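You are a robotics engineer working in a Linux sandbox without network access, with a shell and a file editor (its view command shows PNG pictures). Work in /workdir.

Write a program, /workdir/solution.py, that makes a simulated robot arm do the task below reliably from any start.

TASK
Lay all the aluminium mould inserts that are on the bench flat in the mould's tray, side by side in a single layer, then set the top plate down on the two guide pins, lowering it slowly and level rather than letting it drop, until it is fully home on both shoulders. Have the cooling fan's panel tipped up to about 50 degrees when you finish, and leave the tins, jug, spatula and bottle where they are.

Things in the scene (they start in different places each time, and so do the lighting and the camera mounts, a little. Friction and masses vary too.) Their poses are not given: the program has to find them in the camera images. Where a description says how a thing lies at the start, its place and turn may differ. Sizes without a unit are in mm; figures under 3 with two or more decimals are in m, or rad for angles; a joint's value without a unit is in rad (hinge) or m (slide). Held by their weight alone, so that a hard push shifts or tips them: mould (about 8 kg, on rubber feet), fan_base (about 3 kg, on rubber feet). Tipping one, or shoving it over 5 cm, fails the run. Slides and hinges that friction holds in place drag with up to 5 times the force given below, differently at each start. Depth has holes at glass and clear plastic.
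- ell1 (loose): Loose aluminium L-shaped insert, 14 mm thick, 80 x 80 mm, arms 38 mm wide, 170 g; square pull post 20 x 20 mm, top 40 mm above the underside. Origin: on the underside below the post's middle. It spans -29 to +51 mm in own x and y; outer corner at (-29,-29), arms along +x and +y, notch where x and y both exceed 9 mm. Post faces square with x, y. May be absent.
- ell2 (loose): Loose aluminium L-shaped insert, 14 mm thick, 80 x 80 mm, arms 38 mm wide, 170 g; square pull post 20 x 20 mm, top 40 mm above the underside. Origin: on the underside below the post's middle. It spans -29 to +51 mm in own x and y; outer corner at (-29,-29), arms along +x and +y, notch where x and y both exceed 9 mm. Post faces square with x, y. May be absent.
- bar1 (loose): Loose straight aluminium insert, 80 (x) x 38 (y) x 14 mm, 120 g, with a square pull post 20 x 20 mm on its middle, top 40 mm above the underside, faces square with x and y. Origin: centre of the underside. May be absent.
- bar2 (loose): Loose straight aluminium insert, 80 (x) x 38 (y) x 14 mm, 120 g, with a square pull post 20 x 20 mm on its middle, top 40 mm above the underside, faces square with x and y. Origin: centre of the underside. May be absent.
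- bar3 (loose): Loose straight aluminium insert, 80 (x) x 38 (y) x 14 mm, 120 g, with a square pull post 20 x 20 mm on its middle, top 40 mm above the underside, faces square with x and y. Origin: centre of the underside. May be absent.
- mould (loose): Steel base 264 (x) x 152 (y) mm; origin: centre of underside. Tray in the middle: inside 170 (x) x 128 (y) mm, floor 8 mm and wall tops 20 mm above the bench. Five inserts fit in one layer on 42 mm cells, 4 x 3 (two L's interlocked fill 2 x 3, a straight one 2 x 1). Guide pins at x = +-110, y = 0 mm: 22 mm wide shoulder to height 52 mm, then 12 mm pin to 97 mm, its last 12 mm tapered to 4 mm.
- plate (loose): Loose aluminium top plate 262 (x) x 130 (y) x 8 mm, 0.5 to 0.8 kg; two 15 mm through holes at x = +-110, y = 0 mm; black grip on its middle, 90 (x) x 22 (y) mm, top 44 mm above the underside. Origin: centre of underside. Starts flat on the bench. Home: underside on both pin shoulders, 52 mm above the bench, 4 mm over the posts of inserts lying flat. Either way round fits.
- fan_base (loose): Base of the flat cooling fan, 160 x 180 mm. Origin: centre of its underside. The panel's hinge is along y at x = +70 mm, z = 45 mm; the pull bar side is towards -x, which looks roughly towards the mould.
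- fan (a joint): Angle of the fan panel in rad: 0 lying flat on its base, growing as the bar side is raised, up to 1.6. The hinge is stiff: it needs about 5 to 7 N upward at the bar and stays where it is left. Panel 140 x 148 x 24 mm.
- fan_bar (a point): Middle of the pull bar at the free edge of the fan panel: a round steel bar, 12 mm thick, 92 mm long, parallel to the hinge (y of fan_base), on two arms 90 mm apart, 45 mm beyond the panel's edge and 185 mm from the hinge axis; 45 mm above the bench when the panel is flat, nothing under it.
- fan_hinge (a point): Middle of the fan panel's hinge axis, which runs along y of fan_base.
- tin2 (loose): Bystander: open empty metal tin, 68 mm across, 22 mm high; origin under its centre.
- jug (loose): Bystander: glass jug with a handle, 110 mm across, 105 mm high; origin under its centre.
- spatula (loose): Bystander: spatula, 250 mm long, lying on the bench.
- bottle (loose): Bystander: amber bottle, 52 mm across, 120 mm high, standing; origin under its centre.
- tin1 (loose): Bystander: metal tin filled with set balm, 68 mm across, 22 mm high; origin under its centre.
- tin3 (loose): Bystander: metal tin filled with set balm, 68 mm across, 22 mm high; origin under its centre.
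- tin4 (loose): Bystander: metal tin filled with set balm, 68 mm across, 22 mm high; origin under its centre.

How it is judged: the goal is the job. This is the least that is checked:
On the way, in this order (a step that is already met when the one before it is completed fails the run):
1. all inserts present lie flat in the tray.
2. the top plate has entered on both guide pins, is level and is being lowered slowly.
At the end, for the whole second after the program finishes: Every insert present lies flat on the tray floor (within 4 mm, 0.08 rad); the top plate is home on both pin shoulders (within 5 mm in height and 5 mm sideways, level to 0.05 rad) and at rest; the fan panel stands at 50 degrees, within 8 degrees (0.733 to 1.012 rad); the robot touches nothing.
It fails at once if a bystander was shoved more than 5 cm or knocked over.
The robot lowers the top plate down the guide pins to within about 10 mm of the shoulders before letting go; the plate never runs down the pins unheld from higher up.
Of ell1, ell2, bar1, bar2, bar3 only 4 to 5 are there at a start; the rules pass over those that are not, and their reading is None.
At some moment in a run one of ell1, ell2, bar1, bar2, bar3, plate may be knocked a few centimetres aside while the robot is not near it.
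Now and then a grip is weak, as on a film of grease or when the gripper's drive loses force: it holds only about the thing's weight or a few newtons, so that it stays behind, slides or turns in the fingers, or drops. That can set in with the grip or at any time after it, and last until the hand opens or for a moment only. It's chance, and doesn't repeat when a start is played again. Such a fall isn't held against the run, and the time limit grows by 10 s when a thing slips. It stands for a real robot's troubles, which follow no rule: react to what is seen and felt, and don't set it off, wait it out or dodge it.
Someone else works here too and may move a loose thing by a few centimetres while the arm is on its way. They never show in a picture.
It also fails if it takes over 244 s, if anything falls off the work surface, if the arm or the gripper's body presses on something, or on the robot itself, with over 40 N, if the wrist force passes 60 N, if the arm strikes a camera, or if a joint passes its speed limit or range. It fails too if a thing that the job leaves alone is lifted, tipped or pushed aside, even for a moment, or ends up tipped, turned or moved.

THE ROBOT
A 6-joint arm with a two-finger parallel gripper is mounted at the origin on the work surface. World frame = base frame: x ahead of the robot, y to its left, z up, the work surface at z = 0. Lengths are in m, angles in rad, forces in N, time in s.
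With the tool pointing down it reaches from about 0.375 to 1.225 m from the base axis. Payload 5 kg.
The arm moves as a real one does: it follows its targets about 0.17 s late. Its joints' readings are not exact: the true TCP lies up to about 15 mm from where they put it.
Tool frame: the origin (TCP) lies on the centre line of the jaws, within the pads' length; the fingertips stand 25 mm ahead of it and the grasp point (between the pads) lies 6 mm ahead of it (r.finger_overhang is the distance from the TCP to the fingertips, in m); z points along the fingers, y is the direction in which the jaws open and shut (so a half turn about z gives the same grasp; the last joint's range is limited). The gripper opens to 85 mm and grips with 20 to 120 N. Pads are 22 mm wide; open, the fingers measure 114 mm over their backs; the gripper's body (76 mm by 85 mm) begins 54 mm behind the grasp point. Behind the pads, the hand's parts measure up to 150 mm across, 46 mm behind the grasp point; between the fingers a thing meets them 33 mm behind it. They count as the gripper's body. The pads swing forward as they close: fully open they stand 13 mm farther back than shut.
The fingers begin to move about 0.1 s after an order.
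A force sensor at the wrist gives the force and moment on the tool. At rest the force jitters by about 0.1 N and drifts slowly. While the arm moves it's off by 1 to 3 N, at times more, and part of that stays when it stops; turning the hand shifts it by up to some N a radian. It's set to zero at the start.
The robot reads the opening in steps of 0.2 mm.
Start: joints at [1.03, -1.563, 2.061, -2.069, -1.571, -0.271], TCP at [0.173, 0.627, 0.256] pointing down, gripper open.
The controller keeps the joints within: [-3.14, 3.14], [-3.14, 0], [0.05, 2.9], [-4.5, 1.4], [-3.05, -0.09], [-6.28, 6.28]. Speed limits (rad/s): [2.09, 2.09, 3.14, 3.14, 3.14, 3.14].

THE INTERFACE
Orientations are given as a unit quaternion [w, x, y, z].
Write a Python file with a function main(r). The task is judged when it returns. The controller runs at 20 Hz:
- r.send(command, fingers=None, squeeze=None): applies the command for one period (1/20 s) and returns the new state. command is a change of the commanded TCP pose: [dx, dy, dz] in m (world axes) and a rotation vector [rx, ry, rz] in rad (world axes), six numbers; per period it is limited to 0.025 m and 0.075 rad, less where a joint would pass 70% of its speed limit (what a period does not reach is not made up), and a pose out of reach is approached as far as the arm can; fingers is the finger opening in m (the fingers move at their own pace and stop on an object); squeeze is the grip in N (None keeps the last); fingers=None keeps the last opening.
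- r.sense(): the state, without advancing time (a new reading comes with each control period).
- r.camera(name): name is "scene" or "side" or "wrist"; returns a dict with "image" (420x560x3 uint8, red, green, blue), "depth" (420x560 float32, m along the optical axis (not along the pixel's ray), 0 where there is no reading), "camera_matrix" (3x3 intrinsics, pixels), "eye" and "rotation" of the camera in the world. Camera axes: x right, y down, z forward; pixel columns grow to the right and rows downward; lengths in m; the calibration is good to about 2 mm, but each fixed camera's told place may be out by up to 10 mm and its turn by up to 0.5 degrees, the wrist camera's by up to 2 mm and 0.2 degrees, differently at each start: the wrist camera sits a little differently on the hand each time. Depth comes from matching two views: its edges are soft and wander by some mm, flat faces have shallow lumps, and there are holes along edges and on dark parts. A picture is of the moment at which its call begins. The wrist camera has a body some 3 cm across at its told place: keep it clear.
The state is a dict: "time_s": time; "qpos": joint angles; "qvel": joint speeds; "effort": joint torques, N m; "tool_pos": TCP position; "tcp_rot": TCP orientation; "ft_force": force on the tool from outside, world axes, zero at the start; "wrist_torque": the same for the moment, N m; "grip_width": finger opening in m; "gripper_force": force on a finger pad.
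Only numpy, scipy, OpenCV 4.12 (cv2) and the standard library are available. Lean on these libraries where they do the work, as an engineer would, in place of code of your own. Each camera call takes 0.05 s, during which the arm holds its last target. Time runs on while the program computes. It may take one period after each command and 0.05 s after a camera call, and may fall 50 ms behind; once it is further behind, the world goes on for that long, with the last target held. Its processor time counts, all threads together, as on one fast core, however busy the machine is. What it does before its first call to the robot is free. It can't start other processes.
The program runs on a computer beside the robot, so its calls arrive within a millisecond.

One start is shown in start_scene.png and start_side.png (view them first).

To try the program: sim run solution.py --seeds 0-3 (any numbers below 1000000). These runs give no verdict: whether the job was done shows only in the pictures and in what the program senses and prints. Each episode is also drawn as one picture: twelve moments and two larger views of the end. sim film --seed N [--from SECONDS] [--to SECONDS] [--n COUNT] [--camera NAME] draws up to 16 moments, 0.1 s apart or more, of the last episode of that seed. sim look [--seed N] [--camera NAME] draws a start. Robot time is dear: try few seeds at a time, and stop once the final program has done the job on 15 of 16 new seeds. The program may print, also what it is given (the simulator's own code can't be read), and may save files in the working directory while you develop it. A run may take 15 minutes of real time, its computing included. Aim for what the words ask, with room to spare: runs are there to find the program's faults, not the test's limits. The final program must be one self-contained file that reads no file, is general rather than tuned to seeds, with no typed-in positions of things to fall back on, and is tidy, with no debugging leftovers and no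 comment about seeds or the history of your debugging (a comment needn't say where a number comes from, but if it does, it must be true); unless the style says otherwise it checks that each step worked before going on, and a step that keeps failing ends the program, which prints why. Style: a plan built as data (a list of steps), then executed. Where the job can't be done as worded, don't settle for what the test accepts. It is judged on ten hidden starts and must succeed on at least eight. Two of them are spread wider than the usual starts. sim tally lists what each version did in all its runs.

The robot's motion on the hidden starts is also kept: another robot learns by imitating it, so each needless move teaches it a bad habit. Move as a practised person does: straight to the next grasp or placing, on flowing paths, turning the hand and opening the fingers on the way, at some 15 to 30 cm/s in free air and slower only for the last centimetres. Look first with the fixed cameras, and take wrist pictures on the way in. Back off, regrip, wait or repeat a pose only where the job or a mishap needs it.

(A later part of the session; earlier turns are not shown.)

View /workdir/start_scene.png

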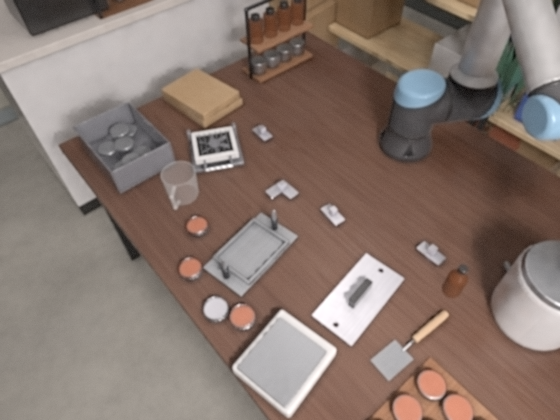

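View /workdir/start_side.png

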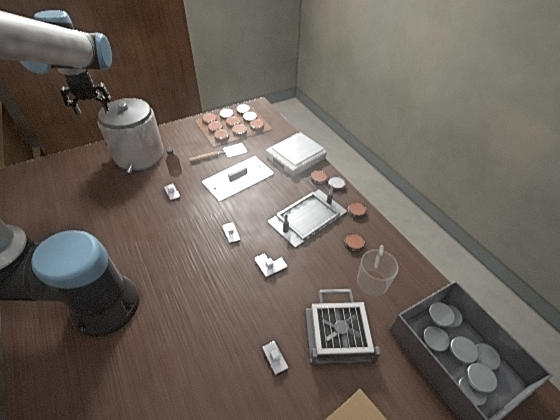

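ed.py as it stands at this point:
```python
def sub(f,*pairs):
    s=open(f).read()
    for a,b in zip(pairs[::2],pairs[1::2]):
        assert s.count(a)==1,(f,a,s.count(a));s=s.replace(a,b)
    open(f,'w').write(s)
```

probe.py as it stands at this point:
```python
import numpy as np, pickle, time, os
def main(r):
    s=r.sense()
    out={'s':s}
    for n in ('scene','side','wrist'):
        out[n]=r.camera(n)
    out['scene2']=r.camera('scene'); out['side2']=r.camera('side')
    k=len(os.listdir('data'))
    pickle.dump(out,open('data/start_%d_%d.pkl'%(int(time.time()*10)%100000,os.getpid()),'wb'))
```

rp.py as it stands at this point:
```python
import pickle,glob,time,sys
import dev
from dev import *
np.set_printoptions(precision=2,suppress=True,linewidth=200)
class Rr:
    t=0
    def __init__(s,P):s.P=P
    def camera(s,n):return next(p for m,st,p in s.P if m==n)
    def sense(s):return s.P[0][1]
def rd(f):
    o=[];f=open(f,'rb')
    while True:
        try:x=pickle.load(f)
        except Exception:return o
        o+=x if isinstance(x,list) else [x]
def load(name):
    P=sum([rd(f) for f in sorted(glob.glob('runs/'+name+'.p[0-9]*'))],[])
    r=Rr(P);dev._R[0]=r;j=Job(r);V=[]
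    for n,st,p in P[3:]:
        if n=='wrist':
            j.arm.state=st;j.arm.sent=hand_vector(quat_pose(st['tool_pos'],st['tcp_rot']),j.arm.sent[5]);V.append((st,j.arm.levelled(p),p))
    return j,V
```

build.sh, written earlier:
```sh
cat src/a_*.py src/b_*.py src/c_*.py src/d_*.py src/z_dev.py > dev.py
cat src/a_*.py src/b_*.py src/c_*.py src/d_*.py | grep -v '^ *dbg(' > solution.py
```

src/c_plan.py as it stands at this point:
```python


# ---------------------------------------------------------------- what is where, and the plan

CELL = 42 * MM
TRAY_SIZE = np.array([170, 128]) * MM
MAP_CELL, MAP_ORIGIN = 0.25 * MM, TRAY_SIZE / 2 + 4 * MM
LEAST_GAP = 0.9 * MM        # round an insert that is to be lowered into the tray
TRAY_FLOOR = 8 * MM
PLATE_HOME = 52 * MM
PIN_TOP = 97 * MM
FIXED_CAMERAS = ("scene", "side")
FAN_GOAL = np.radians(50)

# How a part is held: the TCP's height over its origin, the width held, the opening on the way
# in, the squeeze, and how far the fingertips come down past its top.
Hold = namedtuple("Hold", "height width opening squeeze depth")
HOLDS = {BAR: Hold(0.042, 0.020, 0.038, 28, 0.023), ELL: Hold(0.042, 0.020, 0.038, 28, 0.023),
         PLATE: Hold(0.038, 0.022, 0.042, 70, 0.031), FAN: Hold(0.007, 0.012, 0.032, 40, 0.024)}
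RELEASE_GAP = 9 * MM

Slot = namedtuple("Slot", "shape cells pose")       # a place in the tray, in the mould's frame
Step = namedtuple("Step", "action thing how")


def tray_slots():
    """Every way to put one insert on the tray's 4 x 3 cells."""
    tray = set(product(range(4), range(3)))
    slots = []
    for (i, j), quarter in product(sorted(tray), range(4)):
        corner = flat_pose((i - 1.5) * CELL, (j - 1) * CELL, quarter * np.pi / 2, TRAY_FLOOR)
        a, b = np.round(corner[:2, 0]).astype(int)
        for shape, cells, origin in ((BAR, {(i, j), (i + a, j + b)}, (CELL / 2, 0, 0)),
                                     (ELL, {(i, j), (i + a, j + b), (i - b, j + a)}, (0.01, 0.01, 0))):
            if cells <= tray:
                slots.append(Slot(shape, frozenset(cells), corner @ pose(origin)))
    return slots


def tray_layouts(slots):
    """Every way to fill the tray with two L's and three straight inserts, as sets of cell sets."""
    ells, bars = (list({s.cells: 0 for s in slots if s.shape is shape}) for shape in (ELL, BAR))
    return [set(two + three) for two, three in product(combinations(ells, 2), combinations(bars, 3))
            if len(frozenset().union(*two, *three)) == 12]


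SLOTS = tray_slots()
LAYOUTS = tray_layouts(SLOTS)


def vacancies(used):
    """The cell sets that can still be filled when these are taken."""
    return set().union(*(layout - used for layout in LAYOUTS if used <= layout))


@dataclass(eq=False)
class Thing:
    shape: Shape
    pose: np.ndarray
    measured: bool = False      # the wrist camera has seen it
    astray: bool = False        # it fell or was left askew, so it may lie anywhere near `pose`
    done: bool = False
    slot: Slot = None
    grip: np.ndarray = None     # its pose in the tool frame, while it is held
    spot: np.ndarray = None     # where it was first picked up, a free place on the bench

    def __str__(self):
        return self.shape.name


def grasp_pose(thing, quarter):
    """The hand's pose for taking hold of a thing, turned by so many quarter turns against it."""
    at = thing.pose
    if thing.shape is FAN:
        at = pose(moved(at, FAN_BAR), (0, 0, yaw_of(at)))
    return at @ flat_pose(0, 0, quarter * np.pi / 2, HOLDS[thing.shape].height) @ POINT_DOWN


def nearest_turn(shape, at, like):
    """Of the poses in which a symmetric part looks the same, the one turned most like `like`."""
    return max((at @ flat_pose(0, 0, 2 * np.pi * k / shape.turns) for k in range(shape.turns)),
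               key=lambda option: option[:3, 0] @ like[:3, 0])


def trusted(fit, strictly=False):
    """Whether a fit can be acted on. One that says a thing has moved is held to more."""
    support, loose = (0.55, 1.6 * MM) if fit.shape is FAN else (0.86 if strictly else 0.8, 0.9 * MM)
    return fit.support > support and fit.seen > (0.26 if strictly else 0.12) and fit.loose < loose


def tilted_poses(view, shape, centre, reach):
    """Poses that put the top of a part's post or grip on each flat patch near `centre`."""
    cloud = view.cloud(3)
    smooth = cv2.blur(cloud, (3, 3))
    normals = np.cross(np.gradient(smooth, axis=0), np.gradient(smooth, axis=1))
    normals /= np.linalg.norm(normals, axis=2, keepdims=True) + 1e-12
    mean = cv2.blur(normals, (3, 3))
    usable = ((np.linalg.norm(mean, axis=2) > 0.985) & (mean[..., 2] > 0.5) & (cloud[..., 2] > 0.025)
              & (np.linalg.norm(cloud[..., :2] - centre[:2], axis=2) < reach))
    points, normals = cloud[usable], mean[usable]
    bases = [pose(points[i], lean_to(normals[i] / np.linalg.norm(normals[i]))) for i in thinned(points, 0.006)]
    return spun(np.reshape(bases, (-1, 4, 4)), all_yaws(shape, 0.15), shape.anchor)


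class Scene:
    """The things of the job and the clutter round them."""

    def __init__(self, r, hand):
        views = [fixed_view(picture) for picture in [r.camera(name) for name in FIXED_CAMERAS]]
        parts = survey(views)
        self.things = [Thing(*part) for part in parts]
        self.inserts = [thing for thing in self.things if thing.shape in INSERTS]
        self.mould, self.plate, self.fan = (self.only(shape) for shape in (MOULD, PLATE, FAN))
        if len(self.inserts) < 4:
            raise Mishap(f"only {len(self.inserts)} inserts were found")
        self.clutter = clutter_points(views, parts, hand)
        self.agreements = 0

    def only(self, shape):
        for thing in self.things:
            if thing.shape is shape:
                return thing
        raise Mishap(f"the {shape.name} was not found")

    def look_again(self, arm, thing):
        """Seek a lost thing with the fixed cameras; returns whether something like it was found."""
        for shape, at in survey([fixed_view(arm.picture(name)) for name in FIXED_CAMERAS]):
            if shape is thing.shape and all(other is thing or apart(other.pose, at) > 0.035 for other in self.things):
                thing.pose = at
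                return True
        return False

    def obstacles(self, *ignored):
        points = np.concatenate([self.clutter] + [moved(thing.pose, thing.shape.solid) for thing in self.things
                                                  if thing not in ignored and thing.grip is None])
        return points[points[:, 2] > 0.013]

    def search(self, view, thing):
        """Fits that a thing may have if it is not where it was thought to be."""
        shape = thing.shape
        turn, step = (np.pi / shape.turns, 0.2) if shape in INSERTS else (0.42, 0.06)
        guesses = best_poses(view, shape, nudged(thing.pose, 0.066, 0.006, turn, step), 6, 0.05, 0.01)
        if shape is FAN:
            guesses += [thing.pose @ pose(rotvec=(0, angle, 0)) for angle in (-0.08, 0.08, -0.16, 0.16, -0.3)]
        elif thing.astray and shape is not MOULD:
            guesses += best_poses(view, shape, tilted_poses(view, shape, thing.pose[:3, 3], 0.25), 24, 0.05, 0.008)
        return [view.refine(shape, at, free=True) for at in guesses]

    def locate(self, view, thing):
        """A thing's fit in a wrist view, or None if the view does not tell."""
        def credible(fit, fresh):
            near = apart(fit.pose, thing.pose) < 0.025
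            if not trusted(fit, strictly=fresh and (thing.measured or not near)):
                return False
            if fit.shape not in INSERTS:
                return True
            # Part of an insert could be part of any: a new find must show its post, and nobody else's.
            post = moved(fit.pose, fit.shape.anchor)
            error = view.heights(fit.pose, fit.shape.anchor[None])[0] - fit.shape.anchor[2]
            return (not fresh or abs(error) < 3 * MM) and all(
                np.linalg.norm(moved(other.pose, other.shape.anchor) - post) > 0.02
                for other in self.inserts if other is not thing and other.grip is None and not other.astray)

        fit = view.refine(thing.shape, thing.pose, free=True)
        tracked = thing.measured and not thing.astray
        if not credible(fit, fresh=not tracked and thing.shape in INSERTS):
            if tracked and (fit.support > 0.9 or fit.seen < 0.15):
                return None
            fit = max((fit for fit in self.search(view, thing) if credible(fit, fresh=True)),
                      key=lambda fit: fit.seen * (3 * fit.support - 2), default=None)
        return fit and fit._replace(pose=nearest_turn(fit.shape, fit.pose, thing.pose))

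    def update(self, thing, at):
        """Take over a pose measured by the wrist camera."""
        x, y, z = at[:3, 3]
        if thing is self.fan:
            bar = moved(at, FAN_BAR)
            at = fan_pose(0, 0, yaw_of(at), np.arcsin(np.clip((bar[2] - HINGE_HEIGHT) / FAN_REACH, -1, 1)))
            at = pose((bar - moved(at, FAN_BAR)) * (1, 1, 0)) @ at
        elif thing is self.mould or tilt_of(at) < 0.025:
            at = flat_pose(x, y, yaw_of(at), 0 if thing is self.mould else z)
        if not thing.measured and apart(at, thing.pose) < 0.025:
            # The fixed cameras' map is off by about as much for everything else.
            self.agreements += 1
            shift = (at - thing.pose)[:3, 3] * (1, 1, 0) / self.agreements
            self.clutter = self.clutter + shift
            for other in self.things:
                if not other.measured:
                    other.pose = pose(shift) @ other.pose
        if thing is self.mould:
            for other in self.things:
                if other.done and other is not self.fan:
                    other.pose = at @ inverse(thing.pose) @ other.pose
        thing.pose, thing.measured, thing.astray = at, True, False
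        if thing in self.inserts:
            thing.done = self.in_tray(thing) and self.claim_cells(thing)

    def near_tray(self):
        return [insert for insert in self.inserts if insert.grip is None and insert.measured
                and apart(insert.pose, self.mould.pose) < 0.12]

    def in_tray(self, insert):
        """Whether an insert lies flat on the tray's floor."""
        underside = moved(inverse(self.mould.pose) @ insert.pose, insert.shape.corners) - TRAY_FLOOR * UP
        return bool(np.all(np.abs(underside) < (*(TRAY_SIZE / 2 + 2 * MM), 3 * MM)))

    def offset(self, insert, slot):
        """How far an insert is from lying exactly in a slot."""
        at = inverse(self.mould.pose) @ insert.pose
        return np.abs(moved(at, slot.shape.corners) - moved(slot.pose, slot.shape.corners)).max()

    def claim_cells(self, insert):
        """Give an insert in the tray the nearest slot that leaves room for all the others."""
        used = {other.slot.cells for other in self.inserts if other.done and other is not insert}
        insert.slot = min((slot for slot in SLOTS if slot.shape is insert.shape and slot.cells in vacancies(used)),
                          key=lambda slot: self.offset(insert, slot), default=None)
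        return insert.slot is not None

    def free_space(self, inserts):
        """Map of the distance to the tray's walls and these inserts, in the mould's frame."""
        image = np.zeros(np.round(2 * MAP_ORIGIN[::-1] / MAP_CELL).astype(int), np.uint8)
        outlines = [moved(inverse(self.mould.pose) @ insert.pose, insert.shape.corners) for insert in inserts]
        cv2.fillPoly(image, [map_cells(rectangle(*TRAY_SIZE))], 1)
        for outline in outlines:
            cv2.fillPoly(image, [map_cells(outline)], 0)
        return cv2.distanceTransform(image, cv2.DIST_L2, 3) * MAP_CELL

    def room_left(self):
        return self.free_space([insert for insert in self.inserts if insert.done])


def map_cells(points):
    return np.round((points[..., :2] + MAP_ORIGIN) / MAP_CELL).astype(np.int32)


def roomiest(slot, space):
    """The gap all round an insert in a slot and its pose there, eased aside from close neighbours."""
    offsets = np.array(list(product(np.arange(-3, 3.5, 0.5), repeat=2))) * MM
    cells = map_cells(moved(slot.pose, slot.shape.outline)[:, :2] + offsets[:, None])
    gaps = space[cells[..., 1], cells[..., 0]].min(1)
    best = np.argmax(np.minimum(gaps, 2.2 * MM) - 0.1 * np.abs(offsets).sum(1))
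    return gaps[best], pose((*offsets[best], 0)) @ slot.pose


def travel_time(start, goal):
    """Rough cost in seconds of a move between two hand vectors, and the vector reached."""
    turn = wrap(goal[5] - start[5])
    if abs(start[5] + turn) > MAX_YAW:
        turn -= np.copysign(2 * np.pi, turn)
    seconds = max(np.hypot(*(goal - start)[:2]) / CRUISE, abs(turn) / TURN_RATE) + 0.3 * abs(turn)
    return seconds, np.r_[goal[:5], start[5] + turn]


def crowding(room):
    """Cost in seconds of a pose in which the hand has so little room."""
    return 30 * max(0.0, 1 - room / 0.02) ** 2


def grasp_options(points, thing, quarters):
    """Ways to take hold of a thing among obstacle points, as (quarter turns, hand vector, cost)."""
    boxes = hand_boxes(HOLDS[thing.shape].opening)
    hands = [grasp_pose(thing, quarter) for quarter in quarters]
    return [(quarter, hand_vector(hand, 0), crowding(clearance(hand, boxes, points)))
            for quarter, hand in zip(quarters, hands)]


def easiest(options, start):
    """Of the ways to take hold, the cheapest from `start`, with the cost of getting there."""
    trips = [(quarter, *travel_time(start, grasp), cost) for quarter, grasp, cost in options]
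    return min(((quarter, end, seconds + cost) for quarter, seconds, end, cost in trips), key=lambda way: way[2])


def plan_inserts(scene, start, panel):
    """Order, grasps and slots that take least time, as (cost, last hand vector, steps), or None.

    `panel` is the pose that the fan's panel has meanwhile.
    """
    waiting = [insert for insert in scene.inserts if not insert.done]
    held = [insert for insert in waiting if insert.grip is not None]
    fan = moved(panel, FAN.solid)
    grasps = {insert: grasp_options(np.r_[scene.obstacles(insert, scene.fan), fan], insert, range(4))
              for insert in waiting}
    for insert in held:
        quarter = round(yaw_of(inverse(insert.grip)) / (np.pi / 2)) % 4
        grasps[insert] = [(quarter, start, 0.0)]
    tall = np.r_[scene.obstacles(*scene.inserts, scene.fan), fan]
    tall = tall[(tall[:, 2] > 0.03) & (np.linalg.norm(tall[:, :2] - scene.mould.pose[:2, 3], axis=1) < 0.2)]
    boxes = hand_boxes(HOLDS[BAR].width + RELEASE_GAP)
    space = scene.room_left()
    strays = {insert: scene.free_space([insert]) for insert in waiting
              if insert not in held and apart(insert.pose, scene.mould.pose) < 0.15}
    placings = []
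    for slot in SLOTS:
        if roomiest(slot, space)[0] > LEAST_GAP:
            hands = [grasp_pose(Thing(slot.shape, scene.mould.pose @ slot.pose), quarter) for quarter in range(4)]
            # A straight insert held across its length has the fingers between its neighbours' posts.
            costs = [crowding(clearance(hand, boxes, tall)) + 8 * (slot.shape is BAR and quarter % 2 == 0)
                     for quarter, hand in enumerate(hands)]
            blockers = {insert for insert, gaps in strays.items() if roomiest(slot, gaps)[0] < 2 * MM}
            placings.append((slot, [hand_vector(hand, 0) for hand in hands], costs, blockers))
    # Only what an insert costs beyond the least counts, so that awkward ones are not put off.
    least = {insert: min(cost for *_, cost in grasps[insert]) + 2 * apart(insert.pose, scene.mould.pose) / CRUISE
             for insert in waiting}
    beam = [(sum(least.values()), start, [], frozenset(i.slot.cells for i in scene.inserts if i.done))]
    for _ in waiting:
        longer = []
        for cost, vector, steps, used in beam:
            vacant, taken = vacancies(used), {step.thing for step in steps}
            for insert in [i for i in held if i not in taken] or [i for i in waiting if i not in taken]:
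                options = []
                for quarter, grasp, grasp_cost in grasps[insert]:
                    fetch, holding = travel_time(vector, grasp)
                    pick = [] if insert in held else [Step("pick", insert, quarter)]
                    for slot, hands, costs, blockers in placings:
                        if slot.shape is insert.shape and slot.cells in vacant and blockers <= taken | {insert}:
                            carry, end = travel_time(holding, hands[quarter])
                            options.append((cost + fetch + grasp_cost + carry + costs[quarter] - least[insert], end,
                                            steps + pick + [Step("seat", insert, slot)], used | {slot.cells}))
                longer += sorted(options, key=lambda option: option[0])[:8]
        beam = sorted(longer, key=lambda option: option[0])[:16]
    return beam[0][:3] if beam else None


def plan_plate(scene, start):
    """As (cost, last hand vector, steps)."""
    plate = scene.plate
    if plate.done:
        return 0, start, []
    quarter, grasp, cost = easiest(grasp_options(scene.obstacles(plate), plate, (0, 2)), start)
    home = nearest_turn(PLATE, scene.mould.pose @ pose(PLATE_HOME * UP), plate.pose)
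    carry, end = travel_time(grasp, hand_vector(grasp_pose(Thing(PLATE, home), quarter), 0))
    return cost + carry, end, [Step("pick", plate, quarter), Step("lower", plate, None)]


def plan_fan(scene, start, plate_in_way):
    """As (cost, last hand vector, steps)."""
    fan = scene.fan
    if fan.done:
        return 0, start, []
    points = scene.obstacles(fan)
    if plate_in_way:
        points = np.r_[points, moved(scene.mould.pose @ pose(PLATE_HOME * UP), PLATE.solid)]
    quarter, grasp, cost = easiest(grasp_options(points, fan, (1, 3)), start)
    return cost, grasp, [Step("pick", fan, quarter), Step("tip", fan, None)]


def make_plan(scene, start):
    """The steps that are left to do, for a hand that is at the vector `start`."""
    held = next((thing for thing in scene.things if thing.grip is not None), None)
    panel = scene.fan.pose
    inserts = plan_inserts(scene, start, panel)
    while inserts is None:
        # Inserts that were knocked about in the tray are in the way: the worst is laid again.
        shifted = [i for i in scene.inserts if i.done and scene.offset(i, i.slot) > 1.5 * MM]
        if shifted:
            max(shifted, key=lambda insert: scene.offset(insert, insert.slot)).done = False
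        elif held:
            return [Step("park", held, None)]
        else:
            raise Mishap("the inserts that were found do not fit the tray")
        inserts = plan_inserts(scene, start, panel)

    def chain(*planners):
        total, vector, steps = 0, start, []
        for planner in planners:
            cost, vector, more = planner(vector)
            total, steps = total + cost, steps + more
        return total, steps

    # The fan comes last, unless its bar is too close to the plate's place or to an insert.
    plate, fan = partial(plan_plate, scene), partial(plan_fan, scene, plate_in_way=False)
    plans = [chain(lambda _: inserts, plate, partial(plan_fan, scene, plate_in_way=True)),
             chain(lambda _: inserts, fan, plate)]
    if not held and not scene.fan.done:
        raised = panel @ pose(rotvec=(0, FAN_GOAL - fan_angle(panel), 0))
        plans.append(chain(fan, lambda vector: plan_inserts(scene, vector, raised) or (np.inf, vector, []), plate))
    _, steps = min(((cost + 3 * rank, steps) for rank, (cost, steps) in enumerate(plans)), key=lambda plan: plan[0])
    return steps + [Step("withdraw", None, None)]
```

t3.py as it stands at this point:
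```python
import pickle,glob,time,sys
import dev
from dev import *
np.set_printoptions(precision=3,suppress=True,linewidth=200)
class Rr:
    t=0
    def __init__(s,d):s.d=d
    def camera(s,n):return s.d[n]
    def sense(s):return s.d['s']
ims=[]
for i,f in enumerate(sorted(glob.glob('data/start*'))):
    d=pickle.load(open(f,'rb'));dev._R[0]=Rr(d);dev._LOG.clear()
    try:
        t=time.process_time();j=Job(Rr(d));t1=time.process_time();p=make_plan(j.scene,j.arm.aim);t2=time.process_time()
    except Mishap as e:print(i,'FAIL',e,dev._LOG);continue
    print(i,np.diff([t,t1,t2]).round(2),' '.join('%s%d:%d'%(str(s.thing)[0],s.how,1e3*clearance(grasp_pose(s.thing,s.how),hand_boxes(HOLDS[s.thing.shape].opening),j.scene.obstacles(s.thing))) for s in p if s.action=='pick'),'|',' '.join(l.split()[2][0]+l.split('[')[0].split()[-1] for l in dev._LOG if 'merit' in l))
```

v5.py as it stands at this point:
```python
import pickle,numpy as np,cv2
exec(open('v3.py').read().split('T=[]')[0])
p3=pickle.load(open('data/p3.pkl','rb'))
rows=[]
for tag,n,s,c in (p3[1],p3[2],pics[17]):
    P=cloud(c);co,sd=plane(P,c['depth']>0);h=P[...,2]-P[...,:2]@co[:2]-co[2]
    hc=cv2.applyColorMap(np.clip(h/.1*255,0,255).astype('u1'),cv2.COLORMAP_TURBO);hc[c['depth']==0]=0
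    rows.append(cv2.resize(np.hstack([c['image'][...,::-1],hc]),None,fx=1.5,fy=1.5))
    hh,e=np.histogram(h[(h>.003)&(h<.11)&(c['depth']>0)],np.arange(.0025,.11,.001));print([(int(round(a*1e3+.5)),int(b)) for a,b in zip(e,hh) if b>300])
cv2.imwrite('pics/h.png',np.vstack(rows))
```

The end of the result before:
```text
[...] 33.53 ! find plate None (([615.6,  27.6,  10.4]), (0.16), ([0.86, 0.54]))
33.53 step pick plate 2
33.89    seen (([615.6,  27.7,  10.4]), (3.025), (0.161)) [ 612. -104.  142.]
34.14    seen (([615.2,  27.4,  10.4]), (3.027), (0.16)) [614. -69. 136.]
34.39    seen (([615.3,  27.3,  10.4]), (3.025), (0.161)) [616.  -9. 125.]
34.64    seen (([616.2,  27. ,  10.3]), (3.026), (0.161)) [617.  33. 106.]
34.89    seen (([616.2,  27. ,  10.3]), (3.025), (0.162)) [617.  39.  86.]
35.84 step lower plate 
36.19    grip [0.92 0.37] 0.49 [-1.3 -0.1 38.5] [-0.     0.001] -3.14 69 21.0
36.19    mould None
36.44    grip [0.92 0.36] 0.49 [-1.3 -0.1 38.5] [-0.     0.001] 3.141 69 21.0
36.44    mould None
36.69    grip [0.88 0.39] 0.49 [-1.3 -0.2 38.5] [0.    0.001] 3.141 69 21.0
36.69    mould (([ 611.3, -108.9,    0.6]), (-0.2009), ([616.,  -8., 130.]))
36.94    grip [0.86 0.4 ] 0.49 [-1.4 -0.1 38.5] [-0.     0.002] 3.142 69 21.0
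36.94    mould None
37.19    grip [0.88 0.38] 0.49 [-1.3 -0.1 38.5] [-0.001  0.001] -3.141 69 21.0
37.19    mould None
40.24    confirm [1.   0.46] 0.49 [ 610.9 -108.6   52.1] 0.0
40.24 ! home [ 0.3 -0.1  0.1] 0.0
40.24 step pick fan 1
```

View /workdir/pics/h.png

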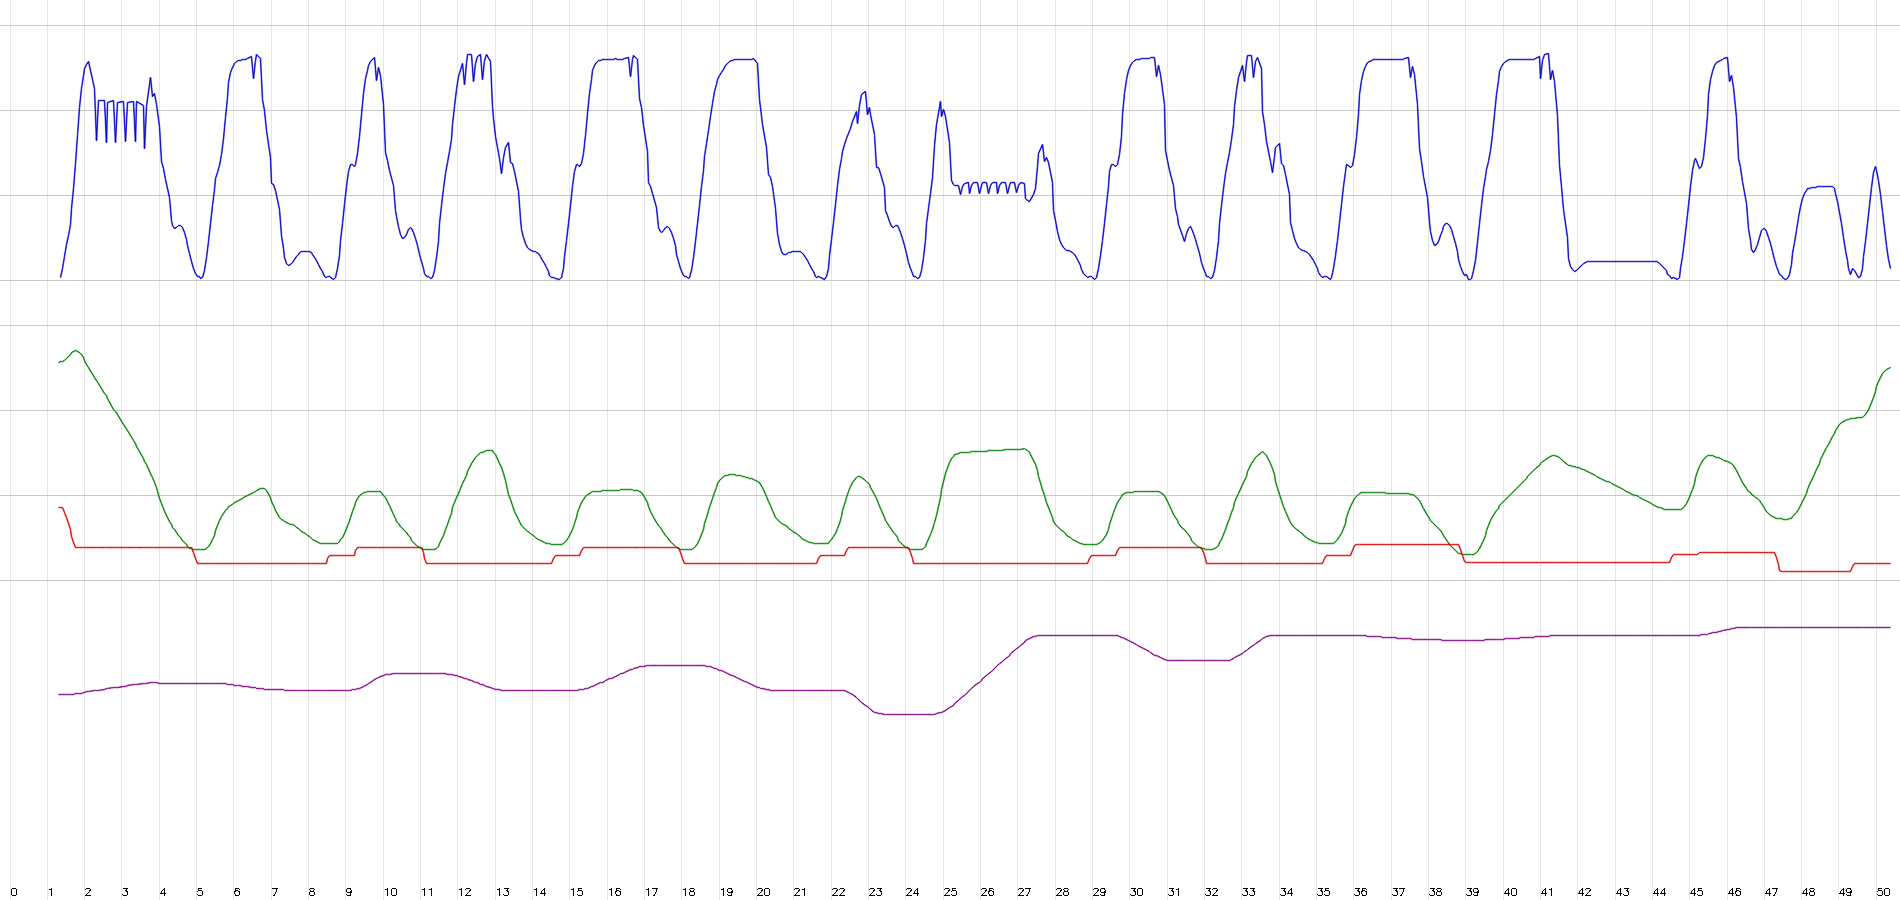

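```bash
cd /workdir; python3 - <<'E'
from ed import sub
sub('src/c_plan.py',"            if tracked and (fit.support > 0.9 or fit.seen < 0.15):","            if tracked and fit.support > 0.9 or not thing.astray and fit.seen < 0.15:")
E
sh build.sh; mkdir -p data_old; mv data/start* data_old; sim run probe.py --seeds 100-139 | tail -1; OMP_NUM_THREADS=1 python3 t3.py; cat > t7.py <<'E'
from rp import *
ims=[]
for f in sorted(glob.glob('data/start*')):
    d=pickle.load(open(f,'rb'));ims.append(d['scene']['image'][60:400,100:520,::-1])
cv2.imwrite('pics/h.png',cv2.resize(np.vstack([np.hstack(ims[i*7:i*7+7]+[ims[0]*0]*(7-len(ims[i*7:i*7+7]))) for i in range(6)]),None,fx=.72,fy=.72,interpolation=cv2.INTER_AREA))
E
python3 t7.py
```

View /workdir/pics/h.png

```text
40 run
0 [0.9  0.19] L3:59 s1:51 s1:46 L3:46 p0:87 f1:64 | f2.1 p2.09 m1.79 s2.18 L2.09 L1.91 s1.9
1 [0.98 0.21] s3:21 L3:47 s1:43 L3:26 s1:72 p0:64 f3:27 | p2.05 f2.05 m1.8 s2.09 s1.98 L1.98 L1.97 s1.49 s0.83
2 [0.96 0.2 ] s3:65 L3:70 s1:31 L0:17 p0:90 f3:38 | p2.1 f1.96 m1.61 L2.09 s2.07 L1.82 s1.59 s0.93 s0.84 s0.76 s0.75
3 [1.07 0.19] L1:46 s3:42 s3:46 L3:55 p0:72 f3:44 | f2.2 p2.03 m1.79 L1.92 s1.78 L1.67 s1.57 s0.91
4 [1.14 0.19] L0:80 s3:72 s3:16 L2:27 p2:71 f1:25 | f2.14 p2.09 m1.59 L2.1 s1.98 s1.8 L1.78
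5 [1.   0.24] L1:22 s3:56 s1:32 L0:40 s2:17 p0:76 f3:12 | f2.36 p2.16 m1.52 s2.27 L2.0 s1.87 s1.84 L1.75 s0.81 s0.74
6 [1.04 0.23] L0:67 s1:41 s1:26 L0:38 s3:71 p0:44 f1:66 | f2.14 p2.08 m1.71 L2.05 s2.0 s1.98 L1.75 s1.66 s0.8 s0.79
7 [1.08 0.19] L0:22 s1:40 s1:43 L1:37 p2:100 f1:37 | p2.06 f2.04 m1.83 s1.97 L1.77 s1.67 L1.6 s0.8
8 [0.89 0.21] s3:57 s3:50 L1:54 s0:49 p0:52 f3:86 | f2.16 p2.12 m1.87 s1.91 s1.85 L1.78 s1.68 s0.8
9 [1.01 0.25] s1:76 s1:46 s3:46 L3:58 L2:67 p0:66 f3:64 | f2.11 p1.98 m1.6 L2.23 L2.16 s2.0 s1.87 s1.6
10 [1.11 0.24] L1:48 s3:46 s3:48 L3:57 s0:54 p2:60 f1:34 | f2.14 p2.06 m1.7 L2.24 L2.08 s2.0 s1.94 s1.9 s1.01 s0.87 s0.82
11 [1.08 0.21] s3:22 s3:22 s1:35 L0:58 p2:72 f1:59 | p2.23 f2.17 m1.75 s2.02 L1.98 s1.9 s1.74 s0.92
12 [1.1 0.2] L2:72 s3:40 s3:36 s3:22 p0:74 f1:52 | p2.15 f2.11 m1.72 s2.15 s1.96 L1.92 s1.86 s0.78
13 [1.01 0.24] f3:64 s1:42 s1:46 L1:62 L2:28 s2:44 p2:53 | p2.21 f2.16 m1.72 s2.22 L1.92 L1.91 s1.88 s1.76 s0.69
14 [1.1  0.21] L2:41 s3:35 s1:56 s2:63 p2:47 f3:37 | p2.04 f1.95 m1.51 s2.18 L2.11 s1.96 s1.77 s0.75
15 [1.08 0.23] f1:35 s3:58 L0:0 s3:38 L2:34 s3:46 p2:84 | f2.23 p2.1 m1.78 s2.09 L2.03 s1.95 s1.69 L1.63 s0.85
16 [0.99 0.21] s3:11 s3:47 s3:40 L2:46 p2:69 f3:68 | p2.16 m1.94 f1.9 L2.03 s1.74 s1.63 s1.4 s0.86
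17 [1.14 0.21] L2:100 s1:61 s1:24 L1:24 p2:90 f1:45 | p2.16 f2.04 m1.78 s2.06 s1.96 L1.9 L1.78 s1.12
18 [0.98 0.24] s1:38 s1:43 s1:37 L1:50 L2:43 p0:75 f3:23 | p2.19 f2.11 m1.75 L2.07 s2.05 s1.97 L1.92 s1.87 s0.81 s0.77
19 [1.05 0.23] s1:48 L2:37 s1:41 L2:46 s3:57 p2:72 f1:46 | p2.24 f2.13 m1.8 s2.38 L1.88 L1.87 s1.85 s1.6 s0.76
20 [1.   0.19] f1:42 s3:7 s1:10 L3:46 L1:41 p0:97 | p2.13 f2.1 m1.57 L2.09 s2.05 L2.0 s1.91 s0.89
21 [1.14 0.23] s3:12 L3:33 s1:64 L1:44 s0:42 p2:66 f1:48 | p2.12 m1.86 f1.64 L2.25 L2.0 s1.84 s1.72 s1.72 s0.85 s0.79
22 [1.06 0.21] L0:91 s1:38 s1:46 s1:52 p2:69 f3:100 | f2.09 p2.06 m1.61 s2.09 L1.99 s1.94 s1.79 s0.79
23 [1.05 0.23] f1:0 s3:0 L1:73 s3:59 L3:80 s3:26 p2:100 | p2.1 f1.92 m1.9 s2.1 L2.0 L1.9 s1.54 s1.5 s0.79
24 [0.99 0.24] s3:22 s1:95 L2:25 L0:32 s0:14 p2:74 f1:41 | p2.15 f1.81 m1.74 L2.17 L2.01 s1.99 s1.83 s1.61 s0.79
25 [1.03 0.21] f3:28 s3:46 s1:32 s3:65 L3:38 p2:60 | p2.13 m1.75 f1.48 s2.15 s1.85 L1.83 s1.79 s1.04 s0.97
26 [1.06 0.23] s3:57 s3:50 L0:72 L2:20 s2:23 p2:100 f1:41 | f2.01 p1.93 m1.78 L2.3 s2.07 s2.01 L1.93 s1.83 s0.93 s0.7
27 [1.04 0.21] f1:45 L3:90 s1:28 s1:40 s0:37 p0:32 | p2.18 f2.05 m1.8 s2.21 s2.15 L2.12 s1.69 s0.84
28 [0.93 0.21] f1:0 L2:69 s3:46 s1:0 L3:39 s3:46 p2:86 | p2.17 f2.06 m1.79 L2.35 L1.92 s1.91 s1.61 s1.61 s0.71
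29 [0.92 0.19] L1:59 s3:29 s3:71 L1:49 p2:47 f3:12 | p2.24 f2.12 m1.56 s2.11 L1.93 s1.8 L1.57 s0.92 s0.77 s0.69
30 [0.98 0.22] L3:66 s3:45 s1:85 L0:48 s2:40 p0:46 f1:23 | p2.03 f1.96 m1.75 s2.35 L2.21 s2.03 s1.82 L1.76 s0.79 s0.74
31 [1.01 0.22] s1:24 s3:52 s1:69 L1:94 L3:43 p2:72 f1:55 | f2.14 p2.14 m1.78 L2.12 s2.05 L1.89 s1.75 s1.52 s0.81 s0.71
32 [0.97 0.19] f1:62 L1:46 s3:81 s1:26 s2:20 p2:75 | p2.26 f2.23 m1.57 L2.1 s2.07 s1.95 s1.55 s0.91 s0.87 s0.74
33 [0.98 0.19] L3:46 s1:46 s3:45 L2:44 p2:89 f1:59 | f2.31 p2.06 m1.91 L2.18 L2.16 s2.07 s1.88 s0.84
34 [1.12 0.23] L1:53 s1:21 s1:35 L2:60 s2:21 p0:96 f1:90 | p2.21 f2.12 m1.89 L2.2 s2.04 s1.86 L1.86 s1.72 s0.79
35 [1.11 0.25] L1:39 s1:34 s1:45 L2:45 s2:30 p0:51 f3:29 | p2.11 m1.74 f1.33 L2.06 s1.94 s1.86 s1.73 L1.58 s0.91 s0.69
36 [1.07 0.25] s1:55 s3:66 L2:57 L1:60 s2:68 f3:18 p0:98 | p2.14 f1.83 m1.67 L2.19 s1.96 s1.88 L1.88 s1.66 L0.91 L0.72 s0.68
37 [1.07 0.23] f1:45 s3:85 s3:48 L3:49 L3:46 s0:51 p0:59 | p2.39 f2.04 m1.79 s2.07 s1.86 s1.82 L1.72 L1.71
38 [1.1  0.22] s3:8 s3:26 L2:55 s0:76 L0:34 p2:73 f3:52 | p2.06 f1.96 m1.66 s2.12 L2.1 s2.09 L1.75 s1.55 s0.9
39 [1.07 0.2 ] s1:84 s3:19 L2:100 s0:54 p0:72 f1:52 | p2.03 f1.92 m1.85 L2.2 s2.06 s1.88 s1.8 s0.82
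```

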